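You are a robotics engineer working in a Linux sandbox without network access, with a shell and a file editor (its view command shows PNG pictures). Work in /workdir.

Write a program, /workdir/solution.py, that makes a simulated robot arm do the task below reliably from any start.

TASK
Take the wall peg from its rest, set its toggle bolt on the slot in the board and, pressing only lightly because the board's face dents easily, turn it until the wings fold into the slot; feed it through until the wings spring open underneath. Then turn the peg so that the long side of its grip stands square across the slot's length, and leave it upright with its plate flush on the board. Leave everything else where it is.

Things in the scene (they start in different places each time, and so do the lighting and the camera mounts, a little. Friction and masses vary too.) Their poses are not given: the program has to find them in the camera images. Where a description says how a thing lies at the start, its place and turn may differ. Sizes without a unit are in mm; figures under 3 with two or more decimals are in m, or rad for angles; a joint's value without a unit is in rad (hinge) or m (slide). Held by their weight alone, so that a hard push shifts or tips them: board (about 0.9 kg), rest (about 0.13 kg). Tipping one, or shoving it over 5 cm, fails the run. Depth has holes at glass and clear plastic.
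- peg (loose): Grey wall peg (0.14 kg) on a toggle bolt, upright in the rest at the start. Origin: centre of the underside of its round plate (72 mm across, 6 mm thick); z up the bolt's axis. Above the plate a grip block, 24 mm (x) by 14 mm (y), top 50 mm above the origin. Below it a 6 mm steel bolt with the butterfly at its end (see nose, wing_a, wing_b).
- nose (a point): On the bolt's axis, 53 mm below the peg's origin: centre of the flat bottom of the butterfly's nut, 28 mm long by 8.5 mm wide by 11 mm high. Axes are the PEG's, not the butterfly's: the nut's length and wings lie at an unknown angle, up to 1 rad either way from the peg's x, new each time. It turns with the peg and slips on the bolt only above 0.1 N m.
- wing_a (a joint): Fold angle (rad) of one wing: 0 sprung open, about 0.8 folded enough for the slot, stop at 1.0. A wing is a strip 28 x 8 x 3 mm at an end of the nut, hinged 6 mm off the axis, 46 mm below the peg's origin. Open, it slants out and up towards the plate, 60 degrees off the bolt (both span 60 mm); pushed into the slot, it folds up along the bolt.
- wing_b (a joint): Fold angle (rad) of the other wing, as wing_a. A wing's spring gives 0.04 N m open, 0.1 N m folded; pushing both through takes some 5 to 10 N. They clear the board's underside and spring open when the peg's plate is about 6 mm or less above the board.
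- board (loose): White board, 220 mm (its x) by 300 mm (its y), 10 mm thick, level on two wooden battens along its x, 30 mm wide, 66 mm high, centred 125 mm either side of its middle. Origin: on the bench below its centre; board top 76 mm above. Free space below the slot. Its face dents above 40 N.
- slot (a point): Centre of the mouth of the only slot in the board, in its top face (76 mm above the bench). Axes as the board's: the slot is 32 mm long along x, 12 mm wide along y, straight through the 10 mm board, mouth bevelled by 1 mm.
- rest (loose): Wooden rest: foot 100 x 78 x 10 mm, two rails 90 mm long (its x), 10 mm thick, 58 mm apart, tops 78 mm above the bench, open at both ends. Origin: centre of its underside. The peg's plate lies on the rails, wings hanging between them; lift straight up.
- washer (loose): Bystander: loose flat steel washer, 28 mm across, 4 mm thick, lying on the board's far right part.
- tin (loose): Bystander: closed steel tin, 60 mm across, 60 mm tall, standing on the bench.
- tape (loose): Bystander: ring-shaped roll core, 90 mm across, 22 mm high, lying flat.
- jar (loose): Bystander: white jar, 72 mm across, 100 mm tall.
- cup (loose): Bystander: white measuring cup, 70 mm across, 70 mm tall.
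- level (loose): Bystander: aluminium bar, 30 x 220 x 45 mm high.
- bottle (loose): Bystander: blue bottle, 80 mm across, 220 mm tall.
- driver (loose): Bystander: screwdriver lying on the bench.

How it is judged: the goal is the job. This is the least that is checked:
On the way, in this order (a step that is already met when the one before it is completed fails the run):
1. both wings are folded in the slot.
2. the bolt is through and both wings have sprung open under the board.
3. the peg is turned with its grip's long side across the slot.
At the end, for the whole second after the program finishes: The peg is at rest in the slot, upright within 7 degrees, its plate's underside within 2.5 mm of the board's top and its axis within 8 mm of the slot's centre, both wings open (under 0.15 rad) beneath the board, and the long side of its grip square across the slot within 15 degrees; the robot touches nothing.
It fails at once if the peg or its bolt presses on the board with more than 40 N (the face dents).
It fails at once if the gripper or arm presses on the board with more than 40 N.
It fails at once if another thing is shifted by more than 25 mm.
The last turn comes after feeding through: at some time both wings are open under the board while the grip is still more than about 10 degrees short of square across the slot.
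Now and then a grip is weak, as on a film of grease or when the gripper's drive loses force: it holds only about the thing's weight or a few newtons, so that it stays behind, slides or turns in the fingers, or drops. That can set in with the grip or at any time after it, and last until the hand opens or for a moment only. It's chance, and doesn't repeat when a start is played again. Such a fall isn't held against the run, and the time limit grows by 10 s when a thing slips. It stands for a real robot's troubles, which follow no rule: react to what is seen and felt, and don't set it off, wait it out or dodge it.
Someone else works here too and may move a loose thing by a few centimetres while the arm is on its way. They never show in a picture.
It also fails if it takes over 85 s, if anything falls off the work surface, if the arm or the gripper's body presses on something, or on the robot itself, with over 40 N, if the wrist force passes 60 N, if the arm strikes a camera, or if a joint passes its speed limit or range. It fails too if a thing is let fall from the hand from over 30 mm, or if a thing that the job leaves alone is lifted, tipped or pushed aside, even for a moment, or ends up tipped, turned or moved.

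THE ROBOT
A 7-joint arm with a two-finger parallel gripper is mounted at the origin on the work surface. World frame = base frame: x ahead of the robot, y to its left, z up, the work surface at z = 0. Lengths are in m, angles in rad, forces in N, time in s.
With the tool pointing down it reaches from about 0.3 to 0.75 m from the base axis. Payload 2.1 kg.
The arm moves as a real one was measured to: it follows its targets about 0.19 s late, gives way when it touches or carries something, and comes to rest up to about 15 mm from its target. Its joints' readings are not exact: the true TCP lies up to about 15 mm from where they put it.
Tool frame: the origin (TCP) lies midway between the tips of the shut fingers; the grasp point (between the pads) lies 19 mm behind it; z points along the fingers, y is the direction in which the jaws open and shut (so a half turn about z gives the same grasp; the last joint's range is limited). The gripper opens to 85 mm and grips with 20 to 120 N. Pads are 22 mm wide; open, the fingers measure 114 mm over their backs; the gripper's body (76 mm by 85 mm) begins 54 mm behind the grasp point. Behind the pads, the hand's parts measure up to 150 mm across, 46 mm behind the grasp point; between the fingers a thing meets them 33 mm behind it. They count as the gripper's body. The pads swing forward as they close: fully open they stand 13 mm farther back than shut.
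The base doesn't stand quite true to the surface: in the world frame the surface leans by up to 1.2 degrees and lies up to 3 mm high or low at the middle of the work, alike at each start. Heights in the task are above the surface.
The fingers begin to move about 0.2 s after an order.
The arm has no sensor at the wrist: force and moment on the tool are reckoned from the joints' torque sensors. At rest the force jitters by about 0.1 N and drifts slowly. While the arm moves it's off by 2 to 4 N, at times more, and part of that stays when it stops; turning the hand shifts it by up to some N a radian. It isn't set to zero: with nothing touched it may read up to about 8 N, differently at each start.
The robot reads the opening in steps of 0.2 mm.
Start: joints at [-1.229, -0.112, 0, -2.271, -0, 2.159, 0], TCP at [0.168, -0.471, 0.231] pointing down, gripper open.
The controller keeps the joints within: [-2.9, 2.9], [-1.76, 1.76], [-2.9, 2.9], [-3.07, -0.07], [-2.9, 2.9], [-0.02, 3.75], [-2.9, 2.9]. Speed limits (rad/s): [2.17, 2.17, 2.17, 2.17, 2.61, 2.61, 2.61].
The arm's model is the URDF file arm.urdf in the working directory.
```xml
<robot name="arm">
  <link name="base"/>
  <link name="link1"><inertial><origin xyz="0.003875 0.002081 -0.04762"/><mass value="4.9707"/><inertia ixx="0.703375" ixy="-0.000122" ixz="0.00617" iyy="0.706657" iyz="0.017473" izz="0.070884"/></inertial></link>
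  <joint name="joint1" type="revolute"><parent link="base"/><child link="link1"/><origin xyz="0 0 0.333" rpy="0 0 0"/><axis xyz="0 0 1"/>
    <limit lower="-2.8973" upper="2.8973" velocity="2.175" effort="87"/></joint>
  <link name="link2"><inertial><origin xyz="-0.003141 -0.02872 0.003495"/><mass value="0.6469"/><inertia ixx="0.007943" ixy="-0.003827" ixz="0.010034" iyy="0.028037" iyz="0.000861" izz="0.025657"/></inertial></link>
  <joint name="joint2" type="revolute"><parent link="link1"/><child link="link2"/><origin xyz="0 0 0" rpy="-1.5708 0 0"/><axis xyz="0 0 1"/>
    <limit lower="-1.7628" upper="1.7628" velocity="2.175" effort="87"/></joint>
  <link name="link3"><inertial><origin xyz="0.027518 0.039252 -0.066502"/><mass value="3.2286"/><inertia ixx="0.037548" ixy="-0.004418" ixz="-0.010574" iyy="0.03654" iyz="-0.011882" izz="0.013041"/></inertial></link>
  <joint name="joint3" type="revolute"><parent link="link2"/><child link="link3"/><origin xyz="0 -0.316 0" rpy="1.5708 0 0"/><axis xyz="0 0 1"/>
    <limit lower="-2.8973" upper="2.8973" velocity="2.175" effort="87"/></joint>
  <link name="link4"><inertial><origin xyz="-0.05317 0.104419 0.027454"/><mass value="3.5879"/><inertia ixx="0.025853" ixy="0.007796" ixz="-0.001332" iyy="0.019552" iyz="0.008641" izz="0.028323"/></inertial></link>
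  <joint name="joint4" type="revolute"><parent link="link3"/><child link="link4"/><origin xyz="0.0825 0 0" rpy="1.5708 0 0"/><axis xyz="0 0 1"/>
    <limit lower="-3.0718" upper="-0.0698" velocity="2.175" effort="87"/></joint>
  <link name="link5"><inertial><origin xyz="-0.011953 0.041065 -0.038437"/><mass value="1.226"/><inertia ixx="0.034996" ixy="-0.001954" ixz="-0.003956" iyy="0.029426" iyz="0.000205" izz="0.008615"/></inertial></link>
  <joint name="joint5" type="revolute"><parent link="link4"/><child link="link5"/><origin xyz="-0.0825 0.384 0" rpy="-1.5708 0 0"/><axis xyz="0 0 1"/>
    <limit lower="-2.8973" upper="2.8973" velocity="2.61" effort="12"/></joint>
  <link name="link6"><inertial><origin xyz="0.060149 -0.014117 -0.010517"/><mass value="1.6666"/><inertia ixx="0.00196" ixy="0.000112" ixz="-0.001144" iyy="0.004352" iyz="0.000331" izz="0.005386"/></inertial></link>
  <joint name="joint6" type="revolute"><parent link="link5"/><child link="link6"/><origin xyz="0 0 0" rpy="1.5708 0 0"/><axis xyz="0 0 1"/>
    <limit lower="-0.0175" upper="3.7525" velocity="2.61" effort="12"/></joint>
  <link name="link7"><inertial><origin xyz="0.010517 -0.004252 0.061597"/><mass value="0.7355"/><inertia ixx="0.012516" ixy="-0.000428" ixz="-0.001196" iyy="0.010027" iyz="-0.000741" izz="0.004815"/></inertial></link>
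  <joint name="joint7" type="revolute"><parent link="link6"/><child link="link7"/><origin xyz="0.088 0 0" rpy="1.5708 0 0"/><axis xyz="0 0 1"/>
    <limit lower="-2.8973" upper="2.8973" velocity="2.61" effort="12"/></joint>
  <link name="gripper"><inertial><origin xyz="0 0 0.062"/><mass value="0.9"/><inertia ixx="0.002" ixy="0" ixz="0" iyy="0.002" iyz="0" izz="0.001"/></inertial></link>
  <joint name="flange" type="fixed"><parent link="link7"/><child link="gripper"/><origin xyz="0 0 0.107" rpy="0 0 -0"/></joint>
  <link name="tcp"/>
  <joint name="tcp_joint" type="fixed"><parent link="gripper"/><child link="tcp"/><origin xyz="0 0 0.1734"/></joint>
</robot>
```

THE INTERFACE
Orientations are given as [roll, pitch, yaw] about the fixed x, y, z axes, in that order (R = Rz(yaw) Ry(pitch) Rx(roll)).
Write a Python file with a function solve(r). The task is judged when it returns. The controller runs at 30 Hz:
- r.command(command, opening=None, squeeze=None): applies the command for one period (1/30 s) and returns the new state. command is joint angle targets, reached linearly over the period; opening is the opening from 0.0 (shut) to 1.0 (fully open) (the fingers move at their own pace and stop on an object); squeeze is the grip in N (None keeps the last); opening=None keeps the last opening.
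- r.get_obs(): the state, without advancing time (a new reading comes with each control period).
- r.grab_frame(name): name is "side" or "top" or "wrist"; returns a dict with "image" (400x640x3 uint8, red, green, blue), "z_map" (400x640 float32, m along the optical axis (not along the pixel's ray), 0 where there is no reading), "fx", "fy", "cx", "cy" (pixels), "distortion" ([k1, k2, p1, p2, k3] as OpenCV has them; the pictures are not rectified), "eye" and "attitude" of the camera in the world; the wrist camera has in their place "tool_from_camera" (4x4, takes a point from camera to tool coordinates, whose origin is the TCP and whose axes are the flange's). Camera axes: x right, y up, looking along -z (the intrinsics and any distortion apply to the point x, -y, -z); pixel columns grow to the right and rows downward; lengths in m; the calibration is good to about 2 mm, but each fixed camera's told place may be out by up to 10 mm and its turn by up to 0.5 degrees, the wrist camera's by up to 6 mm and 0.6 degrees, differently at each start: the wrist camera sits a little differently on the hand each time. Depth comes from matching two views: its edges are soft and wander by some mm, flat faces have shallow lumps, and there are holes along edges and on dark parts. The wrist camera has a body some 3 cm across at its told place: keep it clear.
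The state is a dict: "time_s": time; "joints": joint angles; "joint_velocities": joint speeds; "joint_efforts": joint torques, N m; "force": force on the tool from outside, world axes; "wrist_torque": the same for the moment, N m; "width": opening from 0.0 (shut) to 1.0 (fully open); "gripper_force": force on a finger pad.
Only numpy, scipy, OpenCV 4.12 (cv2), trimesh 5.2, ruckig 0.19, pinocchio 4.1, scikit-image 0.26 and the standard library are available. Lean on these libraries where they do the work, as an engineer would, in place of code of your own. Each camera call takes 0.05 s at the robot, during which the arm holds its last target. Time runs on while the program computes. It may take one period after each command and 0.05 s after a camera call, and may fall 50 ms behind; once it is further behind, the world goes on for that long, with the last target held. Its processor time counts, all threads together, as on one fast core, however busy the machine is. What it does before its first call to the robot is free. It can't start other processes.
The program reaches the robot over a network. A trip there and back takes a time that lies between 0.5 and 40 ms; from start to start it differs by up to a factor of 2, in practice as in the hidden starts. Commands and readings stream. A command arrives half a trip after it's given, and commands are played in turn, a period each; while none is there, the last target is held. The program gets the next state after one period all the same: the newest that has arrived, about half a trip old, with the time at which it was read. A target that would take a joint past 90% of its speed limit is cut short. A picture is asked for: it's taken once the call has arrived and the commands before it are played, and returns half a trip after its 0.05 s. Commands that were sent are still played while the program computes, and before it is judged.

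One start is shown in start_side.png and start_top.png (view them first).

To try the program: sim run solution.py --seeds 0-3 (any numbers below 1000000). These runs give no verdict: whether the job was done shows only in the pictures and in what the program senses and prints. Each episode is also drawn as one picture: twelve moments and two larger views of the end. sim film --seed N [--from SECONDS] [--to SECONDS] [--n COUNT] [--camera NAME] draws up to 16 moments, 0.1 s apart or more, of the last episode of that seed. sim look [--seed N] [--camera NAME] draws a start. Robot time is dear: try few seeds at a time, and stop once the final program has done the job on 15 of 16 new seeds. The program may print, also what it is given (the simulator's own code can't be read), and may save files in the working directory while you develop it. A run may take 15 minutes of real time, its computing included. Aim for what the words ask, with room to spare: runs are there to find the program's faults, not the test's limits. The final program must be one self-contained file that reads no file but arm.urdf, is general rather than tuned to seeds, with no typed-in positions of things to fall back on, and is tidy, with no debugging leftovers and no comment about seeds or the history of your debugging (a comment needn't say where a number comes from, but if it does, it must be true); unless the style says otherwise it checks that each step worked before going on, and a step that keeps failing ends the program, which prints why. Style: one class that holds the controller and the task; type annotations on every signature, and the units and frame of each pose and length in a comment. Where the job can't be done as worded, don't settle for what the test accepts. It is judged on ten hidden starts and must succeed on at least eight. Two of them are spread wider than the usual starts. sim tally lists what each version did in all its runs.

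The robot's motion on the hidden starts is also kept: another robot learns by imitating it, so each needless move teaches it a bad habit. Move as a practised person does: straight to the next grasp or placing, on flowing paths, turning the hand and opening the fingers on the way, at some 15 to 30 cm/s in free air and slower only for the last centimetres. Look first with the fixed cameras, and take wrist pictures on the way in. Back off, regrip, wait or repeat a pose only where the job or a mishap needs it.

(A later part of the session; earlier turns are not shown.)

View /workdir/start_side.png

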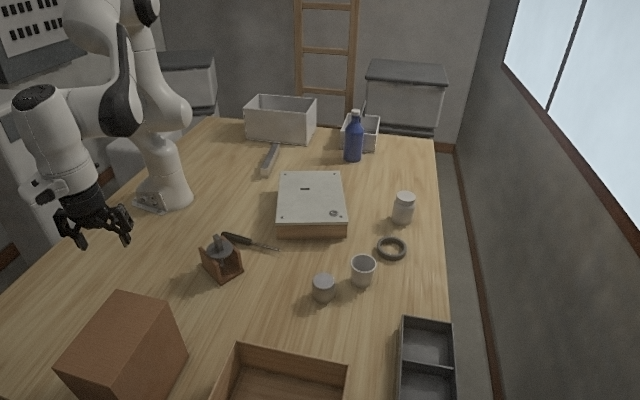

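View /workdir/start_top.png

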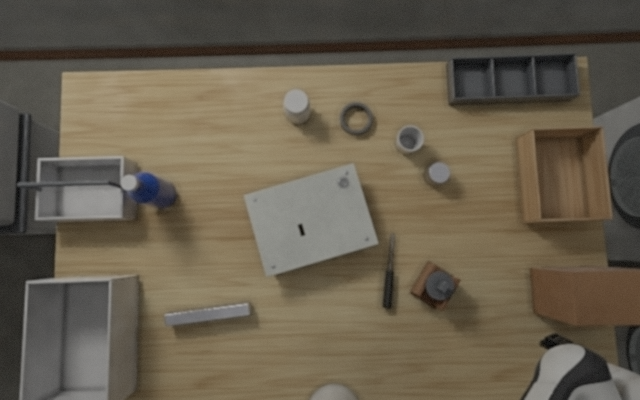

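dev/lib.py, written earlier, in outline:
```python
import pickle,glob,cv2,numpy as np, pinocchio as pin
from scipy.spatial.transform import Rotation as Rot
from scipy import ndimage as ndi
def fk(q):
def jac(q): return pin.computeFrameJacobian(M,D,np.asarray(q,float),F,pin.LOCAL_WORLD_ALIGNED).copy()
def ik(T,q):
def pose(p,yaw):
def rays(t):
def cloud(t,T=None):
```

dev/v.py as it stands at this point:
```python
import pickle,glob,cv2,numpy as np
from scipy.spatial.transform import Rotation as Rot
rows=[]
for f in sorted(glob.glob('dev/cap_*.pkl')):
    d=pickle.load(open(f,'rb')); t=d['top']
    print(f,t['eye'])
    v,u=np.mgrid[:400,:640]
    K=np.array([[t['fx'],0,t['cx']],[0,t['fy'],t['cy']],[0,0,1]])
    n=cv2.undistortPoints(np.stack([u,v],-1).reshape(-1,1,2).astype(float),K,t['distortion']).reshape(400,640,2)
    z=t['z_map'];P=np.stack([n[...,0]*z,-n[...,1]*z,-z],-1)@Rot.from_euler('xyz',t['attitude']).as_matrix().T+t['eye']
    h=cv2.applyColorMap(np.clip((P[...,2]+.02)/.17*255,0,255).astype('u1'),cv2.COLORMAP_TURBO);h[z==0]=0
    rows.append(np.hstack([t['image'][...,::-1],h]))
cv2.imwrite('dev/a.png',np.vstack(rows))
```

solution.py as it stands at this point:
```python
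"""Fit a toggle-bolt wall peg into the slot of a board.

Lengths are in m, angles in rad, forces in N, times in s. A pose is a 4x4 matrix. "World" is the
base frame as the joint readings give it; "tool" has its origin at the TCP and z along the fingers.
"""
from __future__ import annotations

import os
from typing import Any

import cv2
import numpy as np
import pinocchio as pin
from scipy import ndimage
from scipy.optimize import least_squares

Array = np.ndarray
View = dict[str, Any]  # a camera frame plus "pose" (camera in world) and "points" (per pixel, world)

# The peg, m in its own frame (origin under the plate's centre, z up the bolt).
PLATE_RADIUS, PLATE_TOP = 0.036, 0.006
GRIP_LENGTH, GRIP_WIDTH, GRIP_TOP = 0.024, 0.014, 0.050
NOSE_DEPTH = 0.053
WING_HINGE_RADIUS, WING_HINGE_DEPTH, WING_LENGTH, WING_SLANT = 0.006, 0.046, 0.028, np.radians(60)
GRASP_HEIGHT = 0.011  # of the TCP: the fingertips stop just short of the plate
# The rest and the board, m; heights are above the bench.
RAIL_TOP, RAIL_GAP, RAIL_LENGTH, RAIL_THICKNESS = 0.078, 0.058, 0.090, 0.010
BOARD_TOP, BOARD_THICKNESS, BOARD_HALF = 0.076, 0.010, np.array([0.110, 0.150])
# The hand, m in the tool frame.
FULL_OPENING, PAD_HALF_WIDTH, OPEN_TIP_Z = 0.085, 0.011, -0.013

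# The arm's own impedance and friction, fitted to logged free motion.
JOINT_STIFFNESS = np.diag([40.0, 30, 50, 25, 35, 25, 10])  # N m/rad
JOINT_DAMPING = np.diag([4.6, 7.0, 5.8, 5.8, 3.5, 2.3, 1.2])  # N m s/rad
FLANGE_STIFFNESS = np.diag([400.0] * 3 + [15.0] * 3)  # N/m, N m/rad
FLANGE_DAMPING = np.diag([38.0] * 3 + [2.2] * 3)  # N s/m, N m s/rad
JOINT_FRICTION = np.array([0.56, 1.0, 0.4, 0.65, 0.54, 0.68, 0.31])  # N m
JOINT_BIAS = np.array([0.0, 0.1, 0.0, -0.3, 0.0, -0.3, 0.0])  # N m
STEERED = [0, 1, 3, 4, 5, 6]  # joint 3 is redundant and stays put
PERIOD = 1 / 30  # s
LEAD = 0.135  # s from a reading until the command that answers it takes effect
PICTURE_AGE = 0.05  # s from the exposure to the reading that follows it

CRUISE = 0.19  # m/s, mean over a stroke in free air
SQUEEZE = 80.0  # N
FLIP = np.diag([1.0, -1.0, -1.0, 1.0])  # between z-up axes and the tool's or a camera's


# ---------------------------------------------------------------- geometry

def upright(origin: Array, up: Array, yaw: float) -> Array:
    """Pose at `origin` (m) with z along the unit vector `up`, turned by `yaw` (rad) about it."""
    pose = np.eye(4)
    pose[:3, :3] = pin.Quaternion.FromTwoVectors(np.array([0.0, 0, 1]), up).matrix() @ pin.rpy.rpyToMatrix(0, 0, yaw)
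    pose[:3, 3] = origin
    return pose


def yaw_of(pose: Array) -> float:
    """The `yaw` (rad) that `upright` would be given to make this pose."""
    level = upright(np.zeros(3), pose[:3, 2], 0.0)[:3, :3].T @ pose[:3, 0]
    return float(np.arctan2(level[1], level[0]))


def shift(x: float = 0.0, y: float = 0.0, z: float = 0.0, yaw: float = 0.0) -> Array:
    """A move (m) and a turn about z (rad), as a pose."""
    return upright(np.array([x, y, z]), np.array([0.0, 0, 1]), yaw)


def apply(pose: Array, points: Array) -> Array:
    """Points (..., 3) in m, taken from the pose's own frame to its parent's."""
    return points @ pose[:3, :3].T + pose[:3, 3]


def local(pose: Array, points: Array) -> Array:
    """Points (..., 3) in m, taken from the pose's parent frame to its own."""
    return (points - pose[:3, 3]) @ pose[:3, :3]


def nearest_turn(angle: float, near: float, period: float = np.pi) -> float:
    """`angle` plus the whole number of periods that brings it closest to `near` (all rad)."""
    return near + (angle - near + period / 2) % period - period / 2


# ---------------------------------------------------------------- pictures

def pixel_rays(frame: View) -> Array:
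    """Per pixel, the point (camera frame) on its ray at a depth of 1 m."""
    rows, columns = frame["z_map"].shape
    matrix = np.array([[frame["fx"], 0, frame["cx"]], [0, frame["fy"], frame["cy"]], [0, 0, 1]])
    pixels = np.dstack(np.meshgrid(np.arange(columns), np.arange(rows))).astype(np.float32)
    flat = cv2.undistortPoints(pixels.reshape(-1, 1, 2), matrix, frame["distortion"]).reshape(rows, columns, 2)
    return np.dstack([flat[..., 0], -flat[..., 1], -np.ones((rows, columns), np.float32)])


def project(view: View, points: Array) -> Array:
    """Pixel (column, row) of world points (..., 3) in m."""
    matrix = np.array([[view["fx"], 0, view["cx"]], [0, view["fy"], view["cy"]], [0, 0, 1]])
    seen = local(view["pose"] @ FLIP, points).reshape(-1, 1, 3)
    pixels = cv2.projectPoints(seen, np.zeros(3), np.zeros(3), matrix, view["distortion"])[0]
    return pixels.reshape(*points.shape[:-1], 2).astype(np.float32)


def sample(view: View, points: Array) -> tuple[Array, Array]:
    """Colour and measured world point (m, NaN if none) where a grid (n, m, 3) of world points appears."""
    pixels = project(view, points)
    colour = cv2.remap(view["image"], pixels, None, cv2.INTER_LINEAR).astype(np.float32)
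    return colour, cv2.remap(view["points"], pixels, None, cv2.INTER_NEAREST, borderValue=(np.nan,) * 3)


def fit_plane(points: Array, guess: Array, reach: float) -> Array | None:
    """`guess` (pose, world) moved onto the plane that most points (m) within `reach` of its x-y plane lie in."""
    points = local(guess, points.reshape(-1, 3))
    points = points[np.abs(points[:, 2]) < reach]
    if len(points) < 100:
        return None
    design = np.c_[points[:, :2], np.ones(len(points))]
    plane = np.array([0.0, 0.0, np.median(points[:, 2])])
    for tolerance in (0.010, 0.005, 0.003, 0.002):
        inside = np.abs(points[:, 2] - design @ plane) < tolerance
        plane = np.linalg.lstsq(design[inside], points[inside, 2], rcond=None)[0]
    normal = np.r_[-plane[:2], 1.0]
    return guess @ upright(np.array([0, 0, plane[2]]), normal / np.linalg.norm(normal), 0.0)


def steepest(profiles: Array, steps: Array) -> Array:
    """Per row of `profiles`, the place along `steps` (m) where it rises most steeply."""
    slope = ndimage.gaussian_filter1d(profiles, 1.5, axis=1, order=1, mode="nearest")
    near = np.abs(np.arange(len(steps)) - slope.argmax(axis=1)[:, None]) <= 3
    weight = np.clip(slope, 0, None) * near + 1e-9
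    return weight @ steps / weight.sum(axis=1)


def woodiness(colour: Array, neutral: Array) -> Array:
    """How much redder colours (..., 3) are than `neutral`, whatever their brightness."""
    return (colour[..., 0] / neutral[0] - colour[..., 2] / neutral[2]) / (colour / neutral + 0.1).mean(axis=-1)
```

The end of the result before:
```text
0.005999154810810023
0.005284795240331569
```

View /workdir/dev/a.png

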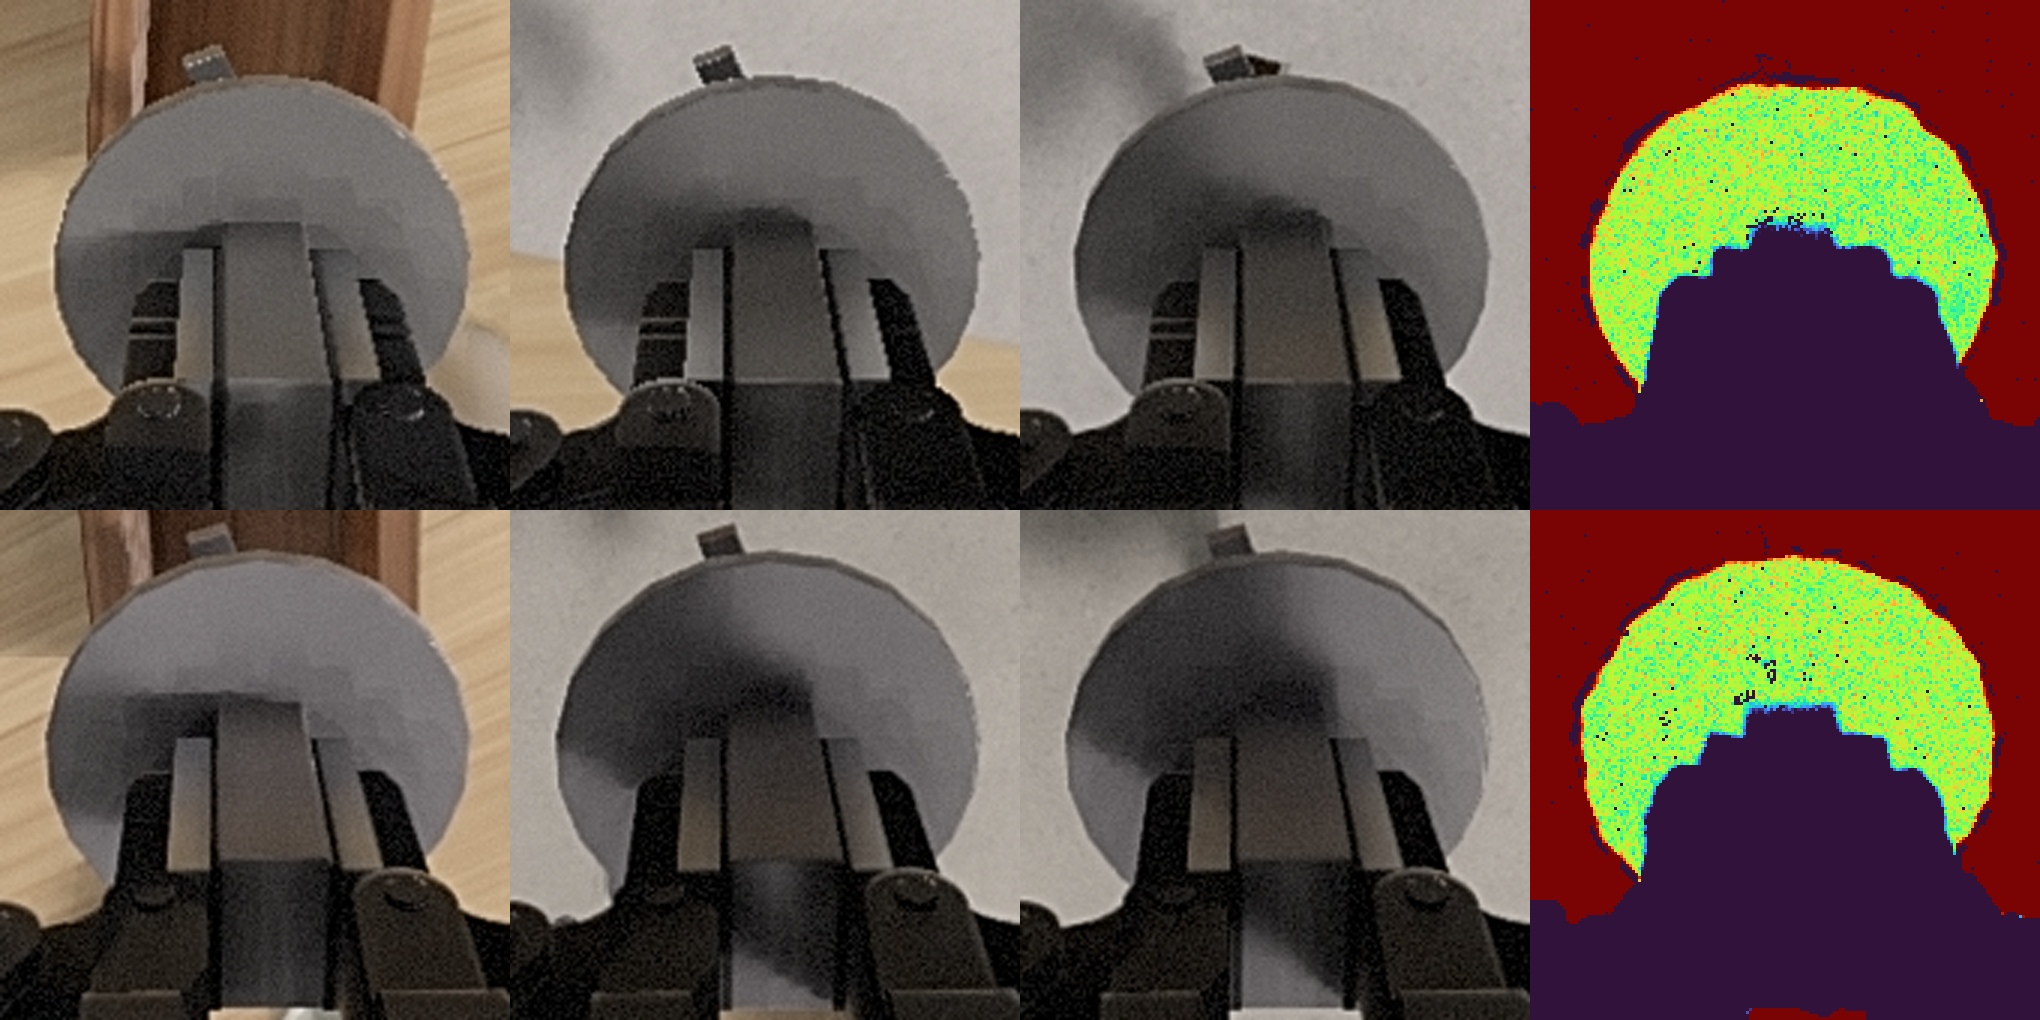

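```bash
cd /workdir; python - <<'E'
s=open('solution.py').read()
s=s[:s.index('def steepest')]+'''def woodiness(colour: Array) -> Array:
    """How much redder than blue colours (..., 3) are, whatever their brightness."""
    return (colour[..., 0] - colour[..., 2]) / (colour.mean(axis=-1) + 15)


def darkness(colour: Array) -> Array:
    """How dark colours (..., 3) are, on a log scale."""
    return -np.log(colour.mean(axis=-1) + 10)


def contrast(colour: Array) -> Array:
    """How far each row of colours (n, m, 3) has strayed from the colour it starts with."""
    return np.linalg.norm(colour - colour[:, :4].mean(axis=1, keepdims=True), axis=-1)


def rectangle(half: Array, count: int) -> tuple[Array, Array]:
    """`count` points (m) on each side of a rectangle of half-sizes `half`, and their outward normals."""
    normals = np.repeat([[1.0, 0], [0, 1], [-1, 0], [0, -1]], count, axis=0)
    along = np.tile(np.linspace(-0.8, 0.8, count), 4)[:, None] * normals[:, ::-1]
    return (normals + along) * half, normals


def fit_outline(view: View, guess: Array, outline: tuple[Array, Array], thickness: float, reach: float,
                feature: Callable[[Array], Array] | None) -> Array | None:
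    """Slide the pose (world) of a slab's top face within its plane until its outline matches the picture.

    `outline` is points (m, slab frame) and the normals leading off the slab. Within `reach` (m) of each
    point, the edge is where `feature` of the colour rises fastest or, given none, where the depth drops.
    """
    rim, normals = outline
    steps = np.linspace(-reach, reach, 41)
    wall_shows = np.sum((local(guess, view["pose"][:3, 3])[:2] - rim) * normals, axis=1) > 0
    level = np.repeat(-thickness * wall_shows[:, None], len(steps), axis=1)
    colour, measured = sample(view, apply(guess, np.dstack([rim[:, None] + steps[:, None] * normals[:, None], level])))
    height = local(guess, measured)[..., 2]
    if feature is None:
        on_top = np.abs(height) < thickness
        profile = -np.cumsum(on_top * 0.0, axis=1) - ndimage.binary_closing(np.pad(on_top, ((0, 0), (2, 2)), "edge"), np.ones((1, 3)))[:, 2:-2]
    else:
        profile = feature(colour)
    slope = ndimage.gaussian_filter1d(profile, 1.5, axis=1, order=1, mode="nearest")
    distance = np.abs(np.arange(len(steps)) - slope.argmax(axis=1)[:, None])
    weight = np.clip(slope, 0, None) * (distance <= 3) + 1e-9
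    offsets = weight @ steps / weight.sum(axis=1)
    near = distance <= (4 if feature is None else len(steps))
    blocked = (near & ((height > 0.006) | (colour.max(axis=-1) < 0))).any(axis=1)
    usable = ~blocked & (slope.max(axis=1) > 0.01)
    design = np.c_[normals, rim[:, 0] * normals[:, 1] - rim[:, 1] * normals[:, 0]][usable]
    if usable.sum() < 12:
        return None
    tolerance = reach / 10
    fit = least_squares(lambda move: design @ move - offsets[usable], np.zeros(3), lambda move: design.copy(),
                        loss="soft_l1", f_scale=tolerance / 2, x_scale=[1e-3, 1e-3, 1e-2], ftol=1e-3)
    inliers = np.abs(fit.fun) < 2 * tolerance
    DEBUG.append((usable.sum(), inliers.sum(), np.median(np.abs(fit.fun))*1e3, np.median(fit.fun)*1e3))
    if inliers.mean() < 0.5 or np.linalg.eigvalsh(design[inliers, :2].T @ design[inliers, :2])[0] < 3:
        return None
    return guess @ shift(fit.x[0], fit.x[1], 0.0, fit.x[2])
DEBUG=[]

def find_board(view: View, guess: Array) -> Array | None:
    """Pose (world) of the centre of the board's top, searched for within some 6 cm of `guess`."""
    points = view["points"][::5, ::5].reshape(-1, 3)
    board = fit_plane(points[(np.abs(local(guess, points)[:, :2]) < BOARD_HALF).all(axis=1)], guess, 0.03)
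    for reach, feature in ((0.07, None), (0.015, None), (0.005, woodiness)):
        if board is not None:
            board = fit_outline(view, board, rectangle(BOARD_HALF, 24), BOARD_THICKNESS, reach, feature)
    return board


def find_slot(view: View, guess: Array) -> Array | None:
    """Pose (world) of the slot's mouth near `guess`, which lies in the board's top and has its axes."""
    rim, normals = rectangle(SLOT_HALF, 8)
    slot = guess
    for reach in (0.006, 0.003):
        slot = fit_outline(view, slot, (rim, -normals), BOARD_THICKNESS, reach, darkness)
        if slot is None:
            return None
        slot[:3, :3] = guess[:3, :3]
    return slot


def find_plate(view: View, guess: Array, reach: float) -> Array | None:
    """Pose (world) of the peg from its plate, whose top is within `reach` (m) of where `guess` has it.

    The plate is round, so the turn about the bolt stays that of `guess`.
    """
    top = guess @ shift(z=PLATE_TOP)
    column, row = project(view, top[None, :3, 3])[0].astype(int)
    points = view["points"][max(row - 90, 0):max(row + 90, 0):2, max(column - 90, 0):max(column + 90, 0):2].reshape(-1, 3)
    angles = np.linspace(0, 2 * np.pi, 72, endpoint=False)
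    normals = np.c_[np.cos(angles), np.sin(angles)]
    for depth, search, feature in ((reach, 0.016, None), (0.004, 0.004, contrast)):
        radius = np.linalg.norm(local(top, points)[:, :2], axis=1)
        top = fit_plane(points[(radius > 0.017) & (radius < PLATE_RADIUS - 0.004)], top, depth)
        if top is not None:
            top = fit_outline(view, top, (PLATE_RADIUS * normals, normals), PLATE_TOP - 0.002 * (feature is None), search, feature)
        if top is None:
            return None
    return top @ shift(z=-PLATE_TOP)


def find_wing(view: View, peg: Array) -> tuple[float, float]:
    """Angle (rad) of the butterfly from the x axis of `peg` (pose, world), and how clearly it shows (mm2)."""
    angles = np.radians(np.arange(-66, 67))
    along, across = (grid.ravel() for grid in np.meshgrid(np.arange(0.012, WING_LENGTH, 0.001), np.arange(-0.0075, 0.008, 0.001)))
    return 0,0
'''
s=s.replace("from typing import Any","from typing import Any, Callable").replace("# The hand, m","SLOT_HALF = np.array([0.016, 0.006])\n# The hand, m")
s=s.replace('''colour = cv2.remap(view["image"], pixels, None, cv2.INTER_LINEAR).astype(np.float32)''','''colour = cv2.remap(view["image"], pixels, None, cv2.INTER_LINEAR, borderValue=(-1.0,) * 3)''')
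open('solution.py','w').write(s)
E
cat > dev/off.py <<'E'
import sys,time;sys.path.insert(0,'dev');sys.path.insert(0,'.')
from lib import fk,survey,pickle,glob
from solution import *
np.set_printoptions(precision=2,suppress=True,linewidth=180)
def mk(p,age=.05):
    v=dict(p);v['tool']=fk(p['o']['joints']-age*p['o']['joint_velocities']);v['pose']=v['tool']@p['tool_from_camera'];z=np.where(p['z_map']>0,p['z_map'],np.nan)
    v['points']=apply(v['pose'],pixel_rays(p)*z[...,None]).astype('f4');v['image']=p['image'].astype('f4');return v
def ds(T):return np.r_[T[:3,3]*1e3,np.degrees(T[:2,2]),np.degrees(yaw_of(T))]
if __name__=='__main__':
  for f in sorted(glob.glob('dev/e[12]_*.pkl')):
    d=pickle.load(open(f,'rb'));pics=d[1];c,rect,slot,best=survey(pics[1]);print(f)
    yaw=nearest_turn(np.radians(rect[2]+(90 if rect[1][0]>rect[1][1] else 0)),0);B0=shift(rect[0][0]/1e3,rect[0][1]/1e3,slot[2],yaw);so=local(B0,slot);print('top',ds(B0),so*1e3)
    for p in pics[6:] if 'e1' in f else pics[9:]:
        v=mk(p);DEBUG.clear();t=time.process_time();B=find_board(v,B0@shift(.02,-.025,0,.1))
        if B is None:print('none',DEBUG);continue
        S=find_slot(v,B@shift(*so));t=time.process_time()-t
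        print('%.2f'%p['o']['time_s'],ds(B@shift(-.02,.03)),None if S is None else local(B,S[:3,3])[:2]*1e3,'%.0fms'%(t*1e3),np.array(DEBUG[2::2]).ravel())
    if 'e2' in f:
      for p in pics[7:]:
        v=mk(p);DEBUG.clear();t=time.process_time();P=find_plate(v,v['tool']@FLIP@shift(z=-.011),.02);t=time.process_time()-t
        H=np.linalg.inv(v['tool']@FLIP)@P;print('held',ds(H),apply(H,np.array([0,0,-.053]))*1e3,'%.0fms'%(t*1e3),np.array(DEBUG).ravel())
E
OMP_NUM_THREADS=1 python dev/off.py
```

```text
dev/e1_0.398.pkl
top [442.6  284.62  78.99   0.     0.    18.2 ] [-22.8   28.07   0.  ]
9.96 [437.9  288.95  87.5   -2.05  -0.68  17.68] [-20.25  30.33] 24ms [86.   83.    0.28  0.27 32.   29.    0.26 -0.23]
11.45 [436.57 289.22  86.74  -2.03  -0.69  17.83] [-20.56  30.3 ] 20ms [67.   65.    0.2   0.2  31.   30.    0.17 -0.11]
24.04 [438.49 291.3   86.75  -2.03  -0.8   17.78] [-20.43  29.7 ] 20ms [75.   70.    0.29  0.29 32.   30.    0.24 -0.19]
26.63 [433.74 288.65  86.8   -1.97  -0.64  17.88] [-20.3   30.63] 18ms [57.   55.    0.09  0.07 30.   30.    0.1  -0.02]
dev/e1_0.420.pkl
top [641.15  61.67  81.95   0.     0.   -20.37] [-22.62  27.9    0.  ]
10.06 [641.11  86.64  87.57  -2.08   0.58 -19.64] [-20.07  30.03] 25ms [89.   86.    0.32 -0.32 32.   26.    0.42 -0.42]
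11.54 [639.79  88.14  87.27  -2.1    0.58 -19.56] [-20.06  30.15] 26ms [74.   72.    0.2  -0.2  32.   31.    0.21 -0.14]
24.12 [638.86  89.75  87.3   -2.28   0.44 -19.65] [-20.24  29.79] 28ms [64.   63.    0.26 -0.26 31.   29.    0.28 -0.28]
26.71 [639.92  86.32  87.2   -1.83   0.56 -19.57] [-20.12  30.26] 27ms [76.   74.    0.2  -0.2  32.   29.    0.22 -0.15]
dev/e2_61093.pkl
top [462.03  51.04  89.82   0.     0.   -15.89] [-22.81  28.76   0.  ]
7.98 [457.05  74.49  80.12  -1.84   0.06 -16.83] [-20.13  30.08] 23ms [51.   51.    0.28 -0.21 29.   17.    0.53 -0.53]
8.37 [456.21  79.07  82.14  -1.88  -0.28 -16.68] None 17ms [72.   72.    0.17 -0.13 31.   11.    0.75 -0.75]
8.75 [457.06  80.18  83.13  -1.89  -0.5  -16.82] [-19.44  30.01] 17ms [80.   80.    0.19 -0.11 21.   13.    0.4  -0.3 ]
9.16 [457.81  79.61  83.    -1.89  -0.57 -16.85] None 16ms [75.   70.    0.15 -0.07]
9.87 [457.65  79.63  83.01  -1.87  -0.58 -16.9 ] None 18ms [76.   69.    0.16 -0.1 ]
11.28 [455.72  82.4   82.94  -1.64  -0.45 -16.97] None 14ms [55.   55.    0.12  0.07]
held [  6.11   1.59 -11.94  -0.15  -0.21  -8.54] [  6.25   1.78 -64.94] 9ms [51.   51.    0.51  0.5  48.   26.    0.59 -0.29]
held [  5.81   0.43 -11.88  -0.45  -0.34  -9.51] [  6.23   0.75 -64.88] 13ms [51.   49.    1.13  1.13 49.   33.    0.47  0.45]
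held [  5.81   0.71 -11.89  -0.38  -0.15  -1.21] [  6.16   0.84 -64.89] 9ms [51.   48.    1.15  1.15 48.   33.    0.48  0.48]
held [  5.82   0.67 -11.84  -0.49  -0.3   -8.82] [  6.28   0.94 -64.84] 9ms [51.   49.    1.12  1.06 49.   36.    0.37  0.35]
held [  5.83   0.8  -11.76  -0.59  -0.36 -11.77] [  6.38   1.13 -64.75] 10ms [51.   51.    1.22  1.22 48.   36.    0.42  0.34]
held [  5.83   0.74 -11.87  -0.31  -0.21  -9.5 ] [  6.11   0.94 -64.87] 9ms [52.   51.    1.17  1.17 49.   36.    0.35  0.32]
held [  5.82   0.77 -11.83  -0.47  -0.36  -9.09] [  6.25   1.11 -64.83] 9ms [52.   49.    1.09  1.01 48.   33.    0.36  0.33]
held [  5.71   0.9  -11.86  -0.35  -0.29 -16.83] [  6.03   1.17 -64.86] 10ms [51.   49.    1.17  1.17 48.   37.    0.4   0.34]
dev/e2_70181.pkl
top [524.77  93.49  82.09   0.     0.     3.17] [-17.11  27.53   0.  ]
8.07 [512.84 115.96  82.1   -1.91   0.6    2.83] [-20.59  30.97] 26ms [40.   34.    0.2  -0.13 28.   26.    0.29 -0.24]
8.44 [512.56 119.68  84.62  -2.04   0.27   2.87] [-19.36  30.08] 24ms [77.   60.    0.56 -0.56 31.   26.    0.29 -0.28]
8.82 [512.78 120.56  86.01  -2.07   0.03   2.98] None 15ms [69.   51.    0.42 -0.41]
9.26 [512.72 120.98  85.7   -2.11  -0.01   2.98] None 17ms [73.   59.    0.42 -0.42]
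9.97 [512.61 120.84  85.92  -2.12  -0.02   2.97] None 17ms [68.   53.    0.3  -0.29]
11.38 [513.51 120.7   85.98  -2.22  -0.21   3.14] None 20ms [61.   49.    0.52 -0.52]
held [ -0.31   0.42 -11.25  -0.19   0.2    3.85] [ -0.13   0.24 -64.25] 9ms [50.   50.    0.42  0.28 50.   35.    0.39  0.09]
held [ -0.27  -0.12 -11.22  -0.25   0.16  -2.31] [ -0.03  -0.27 -64.22] 13ms [49.   49.    1.08  1.08 48.   33.    0.55  0.47]
held [ -0.33   0.16 -11.3   -0.02   0.08  -6.1 ] [ -0.31   0.08 -64.3 ] 12ms [49.   49.    0.49  0.47 50.   37.    0.34  0.27]
held [ -0.41   0.12 -11.28  -0.11   0.21  -2.77] [ -0.31  -0.07 -64.28] 11ms [50.   49.    1.1   0.81 49.   44.    0.24  0.2 ]
held [ -0.43   0.18 -11.16  -0.33   0.1   -2.55] [ -0.12   0.08 -64.16] 12ms [48.   48.    0.62  0.62 49.   38.    0.22  0.15]
held [ -0.29   0.12 -11.22  -0.3    0.13  -1.33] [ -0.01  -0.   -64.22] 12ms [49.   49.    1.22  1.22 49.   37.    0.24  0.19]
held [ -0.36   0.11 -11.23  -0.24   0.19  -2.56] [ -0.14  -0.06 -64.23] 10ms [49.   49.    0.53  0.53 49.   37.    0.31  0.24]
held [ -0.3    0.22 -11.18  -0.44   0.17  -3.4 ] [  0.1    0.06 -64.18] 12ms [49.   49.    0.58  0.58 49.   39.    0.23  0.18]
```

```bash
cd /workdir; python - <<'E'
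s=open('solution.py').read()
a=s.index("        on_top = np.abs(height)");b=s.index("def find_board")
s=s[:a]+'''        on_top = (np.abs(height) < 0.7 * thickness).astype(float)
        profile = -ndimage.grey_closing(on_top, size=(1, 3), mode="nearest")
    else:
        profile = feature(colour)
    slope = ndimage.gaussian_filter1d(profile, 1.5, axis=1, order=1, mode="nearest")
    distance = np.abs(np.arange(len(steps)) - slope.argmax(axis=1)[:, None])
    weight = np.clip(slope, 0, None) * (distance <= 3) + 1e-9
    offsets = weight @ steps / weight.sum(axis=1)
    hidden = (height > 0.006) | (colour[..., 0] < 0)
    if feature is None:
        hidden &= distance <= 4
    usable = ~hidden.any(axis=1) & (slope.max(axis=1) > 0.01)
    if usable.sum() < least:
        return None
    # Unknowns: x, y, turn, and a growth all round that takes up the camera's error of scale.
    lever = rim[:, 0] * normals[:, 1] - rim[:, 1] * normals[:, 0]
    design = np.vstack([np.c_[normals, lever, np.ones(len(rim))][usable], np.diag([0, 0, 1e-3, 0.5])[2:]])
    wanted = np.r_[offsets[usable], 0.0, 0.0]
    fit = least_squares(lambda move: design @ move - wanted, np.zeros(4), lambda move: design.copy(),
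                        loss="soft_l1", f_scale=reach / 20, x_scale=[1e-3, 1e-3, 1e-2, 1e-3], ftol=1e-4)
    agreeing = design[np.abs(fit.fun) < reach / 5, :2]
    DEBUG.append((usable.sum(), len(agreeing), np.median(np.abs(fit.fun))*1e3, fit.x[3]*1e3))
    if len(agreeing) < 0.5 * len(design) or np.linalg.eigvalsh(agreeing.T @ agreeing)[0] < 3:
        return None
    return guess @ shift(fit.x[0], fit.x[1], 0.0, fit.x[2])
DEBUG=[]

'''+s[b:]
s=s.replace("feature: Callable[[Array], Array] | None) ->","feature: Callable[[Array], Array] | None, least: int = 16) ->").replace("reach, darkness)","reach, darkness, len(rim))").replace("PLATE_TOP - 0.002 * (feature is None)","PLATE_TOP")
s=s[:s.index("def find_wing")]+'''def spot_peg(points: Array, bench: Array) -> Array | None:
    """Rough pose (world) of a peg standing in its rest among `points` (n, 3; world, m) over `bench` (pose)."""
    points = local(bench, points)
    points = points[(points[:, 2] > 0.05) & (points[:, 2] < 0.15)]
    tops = points[np.abs(points[:, 2] - RAIL_TOP - GRIP_TOP) < 0.012]
    best, least_misfit = None, 0.008
    while len(tops) >= 5:
        cluster = np.linalg.norm(tops[:, :2] - tops[0, :2], axis=1) < 0.035
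        centre = tops[cluster, :2].mean(axis=0)
        radius = np.linalg.norm(points[:, :2] - centre, axis=1)
        ring = points[(radius > 0.020) & (radius < 0.032), 2]
        if cluster.sum() >= 5 and len(ring) > 2 * cluster.sum():
            misfit = np.median(np.abs(ring - RAIL_TOP - PLATE_TOP))
            if misfit < least_misfit:
                best, least_misfit = centre, misfit
        tops = tops[~cluster]
    return None if best is None else bench @ shift(*best, RAIL_TOP)


def rest_turn(points: Array, peg: Array) -> float:
    """Angle (rad) of the rest's rails from the x axis of `peg` (pose), from world `points` (n, 3) in m."""
    points = local(peg, points)
    radius = np.linalg.norm(points[:, :2], axis=1)
    points = points[(radius > PLATE_RADIUS) & (radius < 0.065) & (np.abs(points[:, 2]) < 0.012)]
    angles = np.radians(np.arange(-90, 90))
    across = np.abs(points[:, :2] @ np.array([-np.sin(angles), np.cos(angles)]))
    return float(angles[np.minimum(np.abs(across - RAIL_OFFSET), 0.012).__pow__(2).sum(axis=0).argmin()])


def grip_turn(points: Array, peg: Array) -> float:
    """Angle (rad) of the grip's long side from the x axis of `peg` (pose), from world `points` (n, 3) in m."""
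    points = local(peg, points)
    points = points[(np.linalg.norm(points[:, :2], axis=1) < 0.018) & (points[:, 2] > 0.015) & (points[:, 2] < GRIP_TOP + 0.004)]
    angles = np.radians(np.arange(-90, 90))
    along = np.abs(points[:, :2] @ np.array([np.cos(angles), np.sin(angles)])) - GRIP_LENGTH / 2
    across = np.abs(points[:, :2] @ np.array([-np.sin(angles), np.cos(angles)])) - GRIP_WIDTH / 2
    outside = np.maximum(np.maximum(along, across), points[:, 2:] - GRIP_TOP)
    return float(angles[(np.minimum(np.abs(outside), 0.003) ** 2).sum(axis=0).argmin()])


def find_wing(view: View, peg: Array) -> tuple[float, float]:
    """Angle (rad) of the butterfly from the x axis of `peg` (pose, world), and the area seen of it (mm2).

    The near wing shows past the plate's rim. It is sought on the cone that it could lie on.
    """
    angles = np.radians(np.arange(-90, 91))
    lengths = np.arange(0.010, WING_LENGTH + 0.0005, 0.001)
    radii = WING_HINGE_RADIUS + lengths * np.sin(WING_SLANT)
    heights = lengths * np.cos(WING_SLANT) - WING_HINGE_DEPTH + 0.001
    cone = np.dstack(np.broadcast_arrays(-np.outer(radii, np.cos(angles)), -np.outer(radii, np.sin(angles)), heights[:, None]))
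    eye = local(peg, view["pose"][:3, 3])
    at_plate = cone + (eye - cone) * (-cone[..., 2:] / (eye[2] - cone[..., 2:]))
    in_sight = np.linalg.norm(at_plate[..., :2], axis=-1) > PLATE_RADIUS + 0.001
    colour, measured = sample(view, apply(peg, cone))
    on_cone = np.abs(local(peg, measured)[..., 2] - cone[..., 2]) < 0.008
    view['dbg']=(colour,in_sight,on_cone)
    return 0,0


def mount_error(frame: View, rays: Array) -> Array:
    """How far (m, tool frame) the wrist camera's told place is off, from where it sees the open fingers."""
    points = apply(frame["tool_from_camera"], rays * frame["z_map"][..., None])[frame["z_map"] > 0]
    points = points[(np.abs(points[:, 0]) < 0.02) & (np.abs(np.abs(points[:, 1]) - 0.045) < 0.015) & (points[:, 2] > -0.042) & (points[:, 2] < 0)]
    side_x = np.percentile(points[points[:, 2] < -0.022, 0], 15)
    faces = points[(np.abs(points[:, 0] - side_x - PAD_HALF_WIDTH) < 0.006) & (points[:, 2] < -0.022), 1]
    middle_y = (np.percentile(faces[faces > 0], 25) + np.percentile(faces[faces < 0], 75)) / 2
    tip_z = np.percentile(points[points[:, 0] < side_x + 0.003, 2], 99)
    return np.array([side_x + PAD_HALF_WIDTH, middle_y, tip_z - OPEN_TIP_Z])
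'''
s=s.replace("RAIL_TOP, RAIL_GAP, RAIL_LENGTH, RAIL_THICKNESS = 0.078, 0.058, 0.090, 0.010","RAIL_TOP, RAIL_OFFSET = 0.078, 0.034  # offset: of each rail's middle from the rest's")
open('solution.py','w').write(s)
E
cat > dev/off2.py <<'E'
from off import *
from lib import cloud
rows=[]
for f in sorted(glob.glob('dev/cap_*.pkl')):
    w=pickle.load(open(f,'rb'))['wrist'];print(mount_error(w,pixel_rays(w))*1e3)
for f in sorted(glob.glob('dev/e[12]_*.pkl')):
    d=pickle.load(open(f,'rb'));pics=d[1];print(f,mount_error(pics[0],pixel_rays(pics[0]))*1e3)
    P=cloud(pics[1])[pics[1]['z_map']>0];P=P[(P[:,0]>.2)&(np.linalg.norm(P[:,:2],axis=1)<.85)];B=fit_plane(P[::10],np.eye(4),.04);pg=spot_peg(P,B);pg=pg@shift(yaw=rest_turn(P,pg));print('top',ds(pg));r=[]
    for i,p in list(enumerate(pics))[2:6]+(list(enumerate(pics))[8:12] if 'e2' in f else []):
        v=mk(p,.035);DEBUG.clear();t=time.process_time()
        if i<6:
            P=v['points'][::2,::2].reshape(-1,3);B=fit_plane(P[::8],pg@shift(z=-RAIL_TOP),.04);P=P[(np.linalg.norm(P-pg[:3,3],axis=1)<.13)&(local(v['tool'],P)[:,2]>.003)]
            q=spot_peg(P,B)
            if q is None:print('nospot');continue
            q2=find_plate(v,q,.005)
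            if q2 is None:print('noplate',DEBUG);continue
            a=grip_turn(P,q2);print(ds(q),ds(q2),np.degrees([yaw_of(q2)+a,yaw_of(q2)+rest_turn(P,q2)]),np.array(DEBUG).ravel(),end='');q2=q2@shift(yaw=a)
        else:
            q2=find_plate(v,v['tool']@FLIP@shift(z=-.011),.02);H=np.linalg.inv(v['tool']@FLIP)@q2;print('held',ds(H),np.array(DEBUG).ravel(),end='')
        print(find_wing(v,q2),'%.0fms'%((time.process_time()-t)*1e3))
        c,s,o=v['dbg'];c=c[...,::-1]*s[...,None];r.append(cv2.resize(np.vstack([np.clip(c*1.4,0,255),np.dstack([o*s*255,o*255,s*90])]).astype('u1'),None,fx=3,fy=3,interpolation=0));r[-1][:,270]=255;r[-1][-1]=255
    rows+=r
    if 'e2' in f:
        c,rect,slot,best=survey(pics[1]);yaw=nearest_turn(np.radians(rect[2]+(90 if rect[1][0]>rect[1][1] else 0)),0);B0=shift(rect[0][0]/1e3,rect[0][1]/1e3,slot[2],yaw);so=local(B0,slot)
        for p in pics[9:13]:
            v=mk(p,.033);DEBUG.clear();B=find_board(v,B0);S=find_slot(v,B@shift(*so));print(ds(B@shift(-.02,.03)),None if S is None else local(B,S[:3,3])[:2]*1e3,np.array(DEBUG[2::2]).ravel())
while len(rows)%3:rows.append(rows[0]*0)
cv2.imwrite('dev/a.png',np.vstack([np.hstack(rows[i:i+3]) for i in range(0,len(rows),3)]))
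E
OMP_NUM_THREADS=1 python dev/off2.py
```

View /workdir/dev/a.png

```text
[ 2.94 -1.77 -3.9 ]
[-0.56 -0.05 -5.28]
[ 1.51  4.25 -4.01]
[ 4.3  -0.52 -3.43]
dev/e1_0.398.pkl [ 1.65  4.24 -4.37]
top [ 537.86 -232.97   75.61   -0.26   -0.77  -15.  ]
[ 540.65 -262.15   89.87   -1.58    0.82  -15.01] [ 553.86 -262.99   89.56   -1.29    0.8   -15.01] [-20.01 -15.01] [63.   63.    1.41 -2.97 61.   36.    0.6  -0.71](0, 0) 19ms
[ 549.54 -263.     88.98   -1.61    0.83  -15.01] [ 553.97 -262.94   88.55   -1.71    0.82  -15.01] [-17.01 -15.01] [66.   66.    1.05 -1.96 64.   49.    0.41 -0.8 ](0, 0) 28ms
[ 551.03 -263.25   88.2    -1.64    0.85  -15.01] [ 554.11 -263.03   87.76   -1.68    1.03  -15.02] [-20.02 -16.02] [65.   67.    1.15 -1.27 64.   53.    0.33 -0.72](0, 0) 19ms
[ 551.65 -263.12   87.63   -1.65    0.87  -15.01] [ 554.17 -262.98   87.14   -1.92    0.99  -15.01] [-19.01 -16.01] [65.   67.    0.64 -1.3  64.   52.    0.3  -0.63](0, 0) 19ms
dev/e1_0.420.pkl [ 2.86 -1.88 -5.67]
top [ 562.32 -311.2    81.12   -0.35   -0.44    4.  ]
[ 558.14 -324.5    88.21   -1.38    1.35    3.99] [ 565.44 -324.16   88.29   -1.24    1.52    3.99] [-0.01  1.99] [65.   67.    0.99 -2.1  65.   42.    0.46 -0.51](0, 0) 25ms
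[ 562.13 -323.71   87.55   -1.42    1.37    3.99] [ 565.66 -323.44   87.47   -1.53    1.33    3.99] [4.99 1.99] [64.   64.    0.77 -1.03 65.   54.    0.3  -0.53](0, 0) 19ms
[ 562.06 -323.63   87.05   -1.46    1.39    3.99] [ 565.81 -323.08   87.     -1.66    1.24    3.99] [7.99 1.99] [65.   67.    0.81 -1.07 65.   57.    0.29 -0.47](0, 0) 18ms
[ 563.24 -323.35   86.56   -1.47    1.41    3.99] [ 565.47 -322.76   86.48   -1.39    1.41    3.99] [5.99 2.99] [65.   67.    0.67 -0.91 64.   59.    0.19 -0.43](0, 0) 28ms
dev/e2_61093.pkl [ 4.26 -0.52 -3.25]
top [ 633.58 -191.97   93.3    -0.59   -0.44  -24.  ]
nospot
[ 640.2  -201.     86.37   -1.56    0.41  -24.01] [ 644.67 -198.98   86.26   -1.69    0.35  -24.01] [-17.01 -20.01] [63.   65.    0.9  -1.97 63.   37.    0.73 -0.78](0, 0) 25ms
[ 637.39 -203.57   85.46   -1.57    0.45  -24.01] [ 641.27 -202.77   85.29   -1.56    0.44  -24.01] [-22.01 -23.01] [64.   66.    0.7  -0.93 64.   43.    0.45 -0.33](0, 0) 25ms
[ 635.68 -203.18   85.83   -1.58    0.48  -24.01] [ 638.32 -203.06   85.66   -1.72    0.35  -24.01] [-19.01 -23.01] [65.   66.    0.52 -0.85 64.   52.    0.28 -0.4 ](0, 0) 18ms
held [  4.97   0.64 -11.89  -0.41  -0.34   0.  ] [51.   53.    0.35 -1.94 49.   44.    0.13 -0.73](0, 0) 17ms
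held [  4.96   0.64 -11.91  -0.36  -0.12   0.  ] [51.   53.    0.25 -1.95 49.   47.    0.12 -0.72](0, 0) 17ms
held [  4.97   0.64 -11.86  -0.44  -0.28   0.  ] [51.   53.    0.35 -1.97 49.   51.    0.11 -0.73](0, 0) 16ms
held [  4.95   0.68 -11.78  -0.52  -0.37   0.  ] [51.   53.    0.24 -2.01 49.   51.    0.13 -0.76](0, 0) 15ms
[453.49  78.44  80.12  -1.84   0.07 -16.56] None [50.   52.    0.17  0.25]
[453.9   82.46  82.11  -1.87  -0.27 -16.5 ] None [71.   73.    0.12  0.16]
[456.47  81.5   82.66  -1.89  -0.49 -16.77] None [80.   82.    0.13  0.14]
[457.95  79.6   82.22  -1.87  -0.56 -16.86] None [75.   72.    0.14  0.1 ]
dev/e2_70181.pkl [-0.51 -0.03 -5.04]
top [ 572.71 -226.48   85.06   -0.28   -0.06  -23.  ]
nospot
[ 578.44 -230.27   86.61   -1.6     1.    -23.  ] [ 582.69 -229.48   86.78   -1.36    0.99  -23.01] [-25.01 -22.01] [63.   64.    1.01 -1.74 61.   40.    0.6  -0.41](0, 0) 18ms
[ 578.25 -233.18   85.88   -1.67    1.02  -23.  ] [ 580.57 -232.96   86.08   -1.79    0.86  -23.  ] [-27. -24.] [63.   65.    0.62 -0.95 63.   50.    0.29 -0.34](0, 0) 17ms
[ 575.23 -233.19   86.48   -1.67    1.03  -23.  ] [ 577.68 -232.81   86.59   -1.63    1.06  -23.  ] [-26. -24.] [65.   67.    0.69 -0.77 64.   54.    0.16 -0.26](0, 0) 18ms
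held [ -0.85  -0.09 -11.24  -0.2    0.18  -0.  ] [49.   51.    0.26 -1.54 49.   41.    0.14 -0.56](0, 0) 10ms
held [ -0.8   -0.03 -11.3    0.02   0.09  -0.  ] [49.   51.    0.26 -1.56 50.   44.    0.14 -0.47](0, 0) 10ms
held [ -0.99  -0.04 -11.29  -0.12   0.22   0.  ] [50.   51.    0.24 -1.55 49.   51.    0.14 -0.52](0, 0) 10ms
held [ -1.08  -0.04 -11.16  -0.32   0.1   -0.  ] [48.   50.    0.17 -1.46 49.   48.    0.17 -0.55](0, 0) 10ms
[509.89 121.62  81.92  -1.91   0.61   3.38] None [40.  42.   0.1  0.7]
[511.95 123.34  84.54  -2.04   0.26   3.33] None [78.   78.    0.18  0.75]
[513.24 122.23  85.54  -2.09   0.03   3.12] None [67.   69.    0.11  0.77]
[513.36 121.26  85.2   -2.1   -0.     2.99] None [73.   75.    0.12  0.7 ]
```

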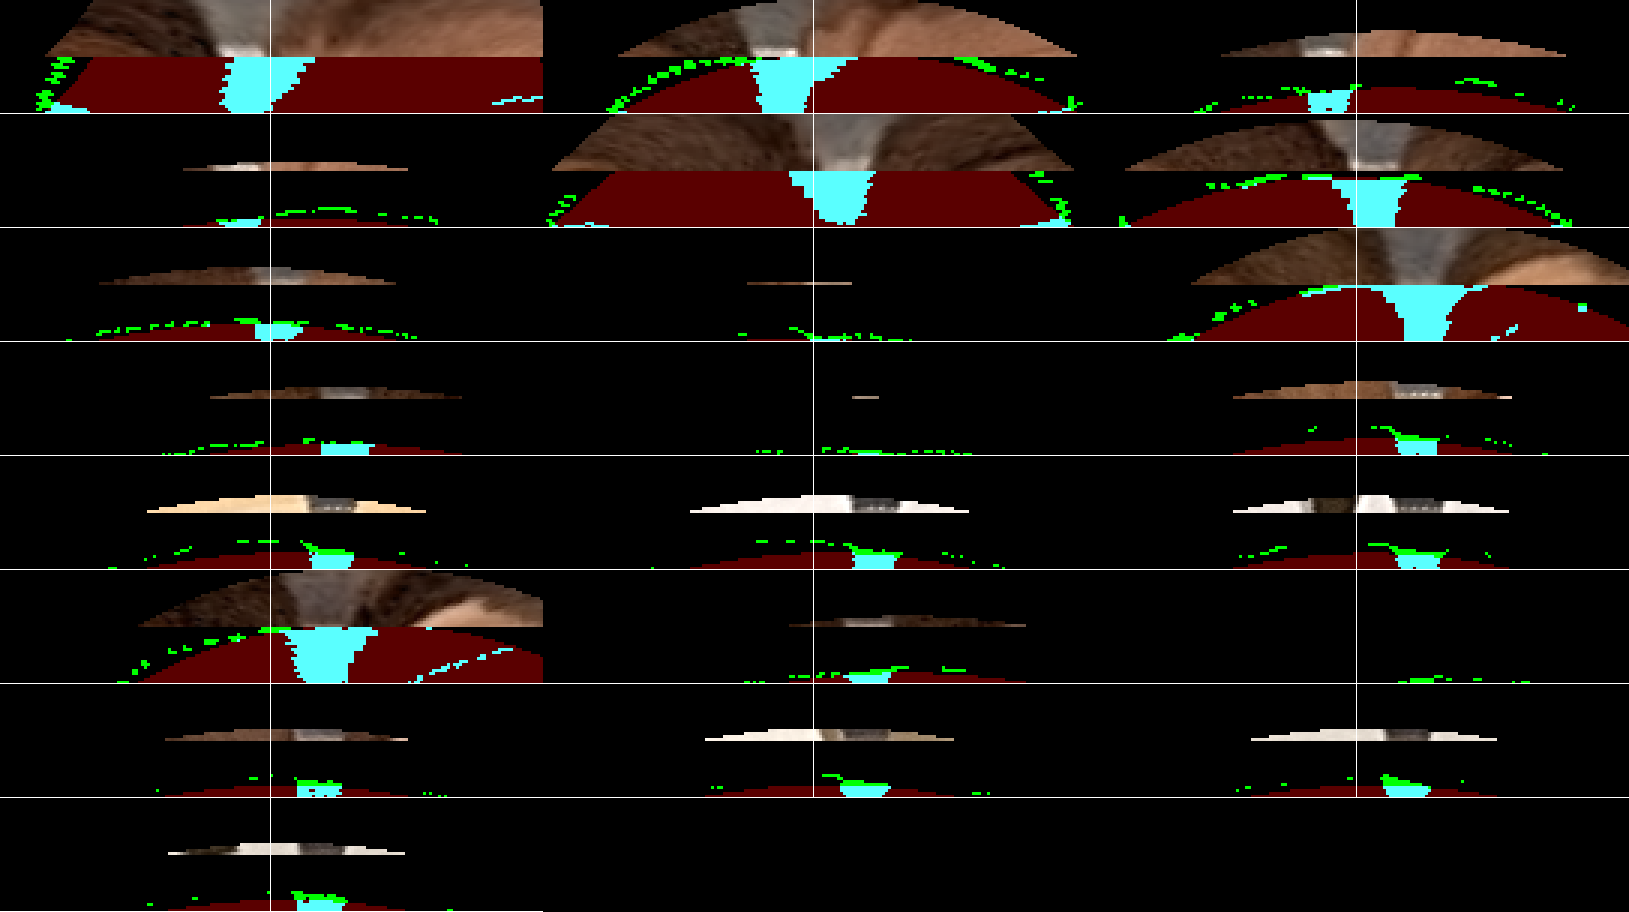

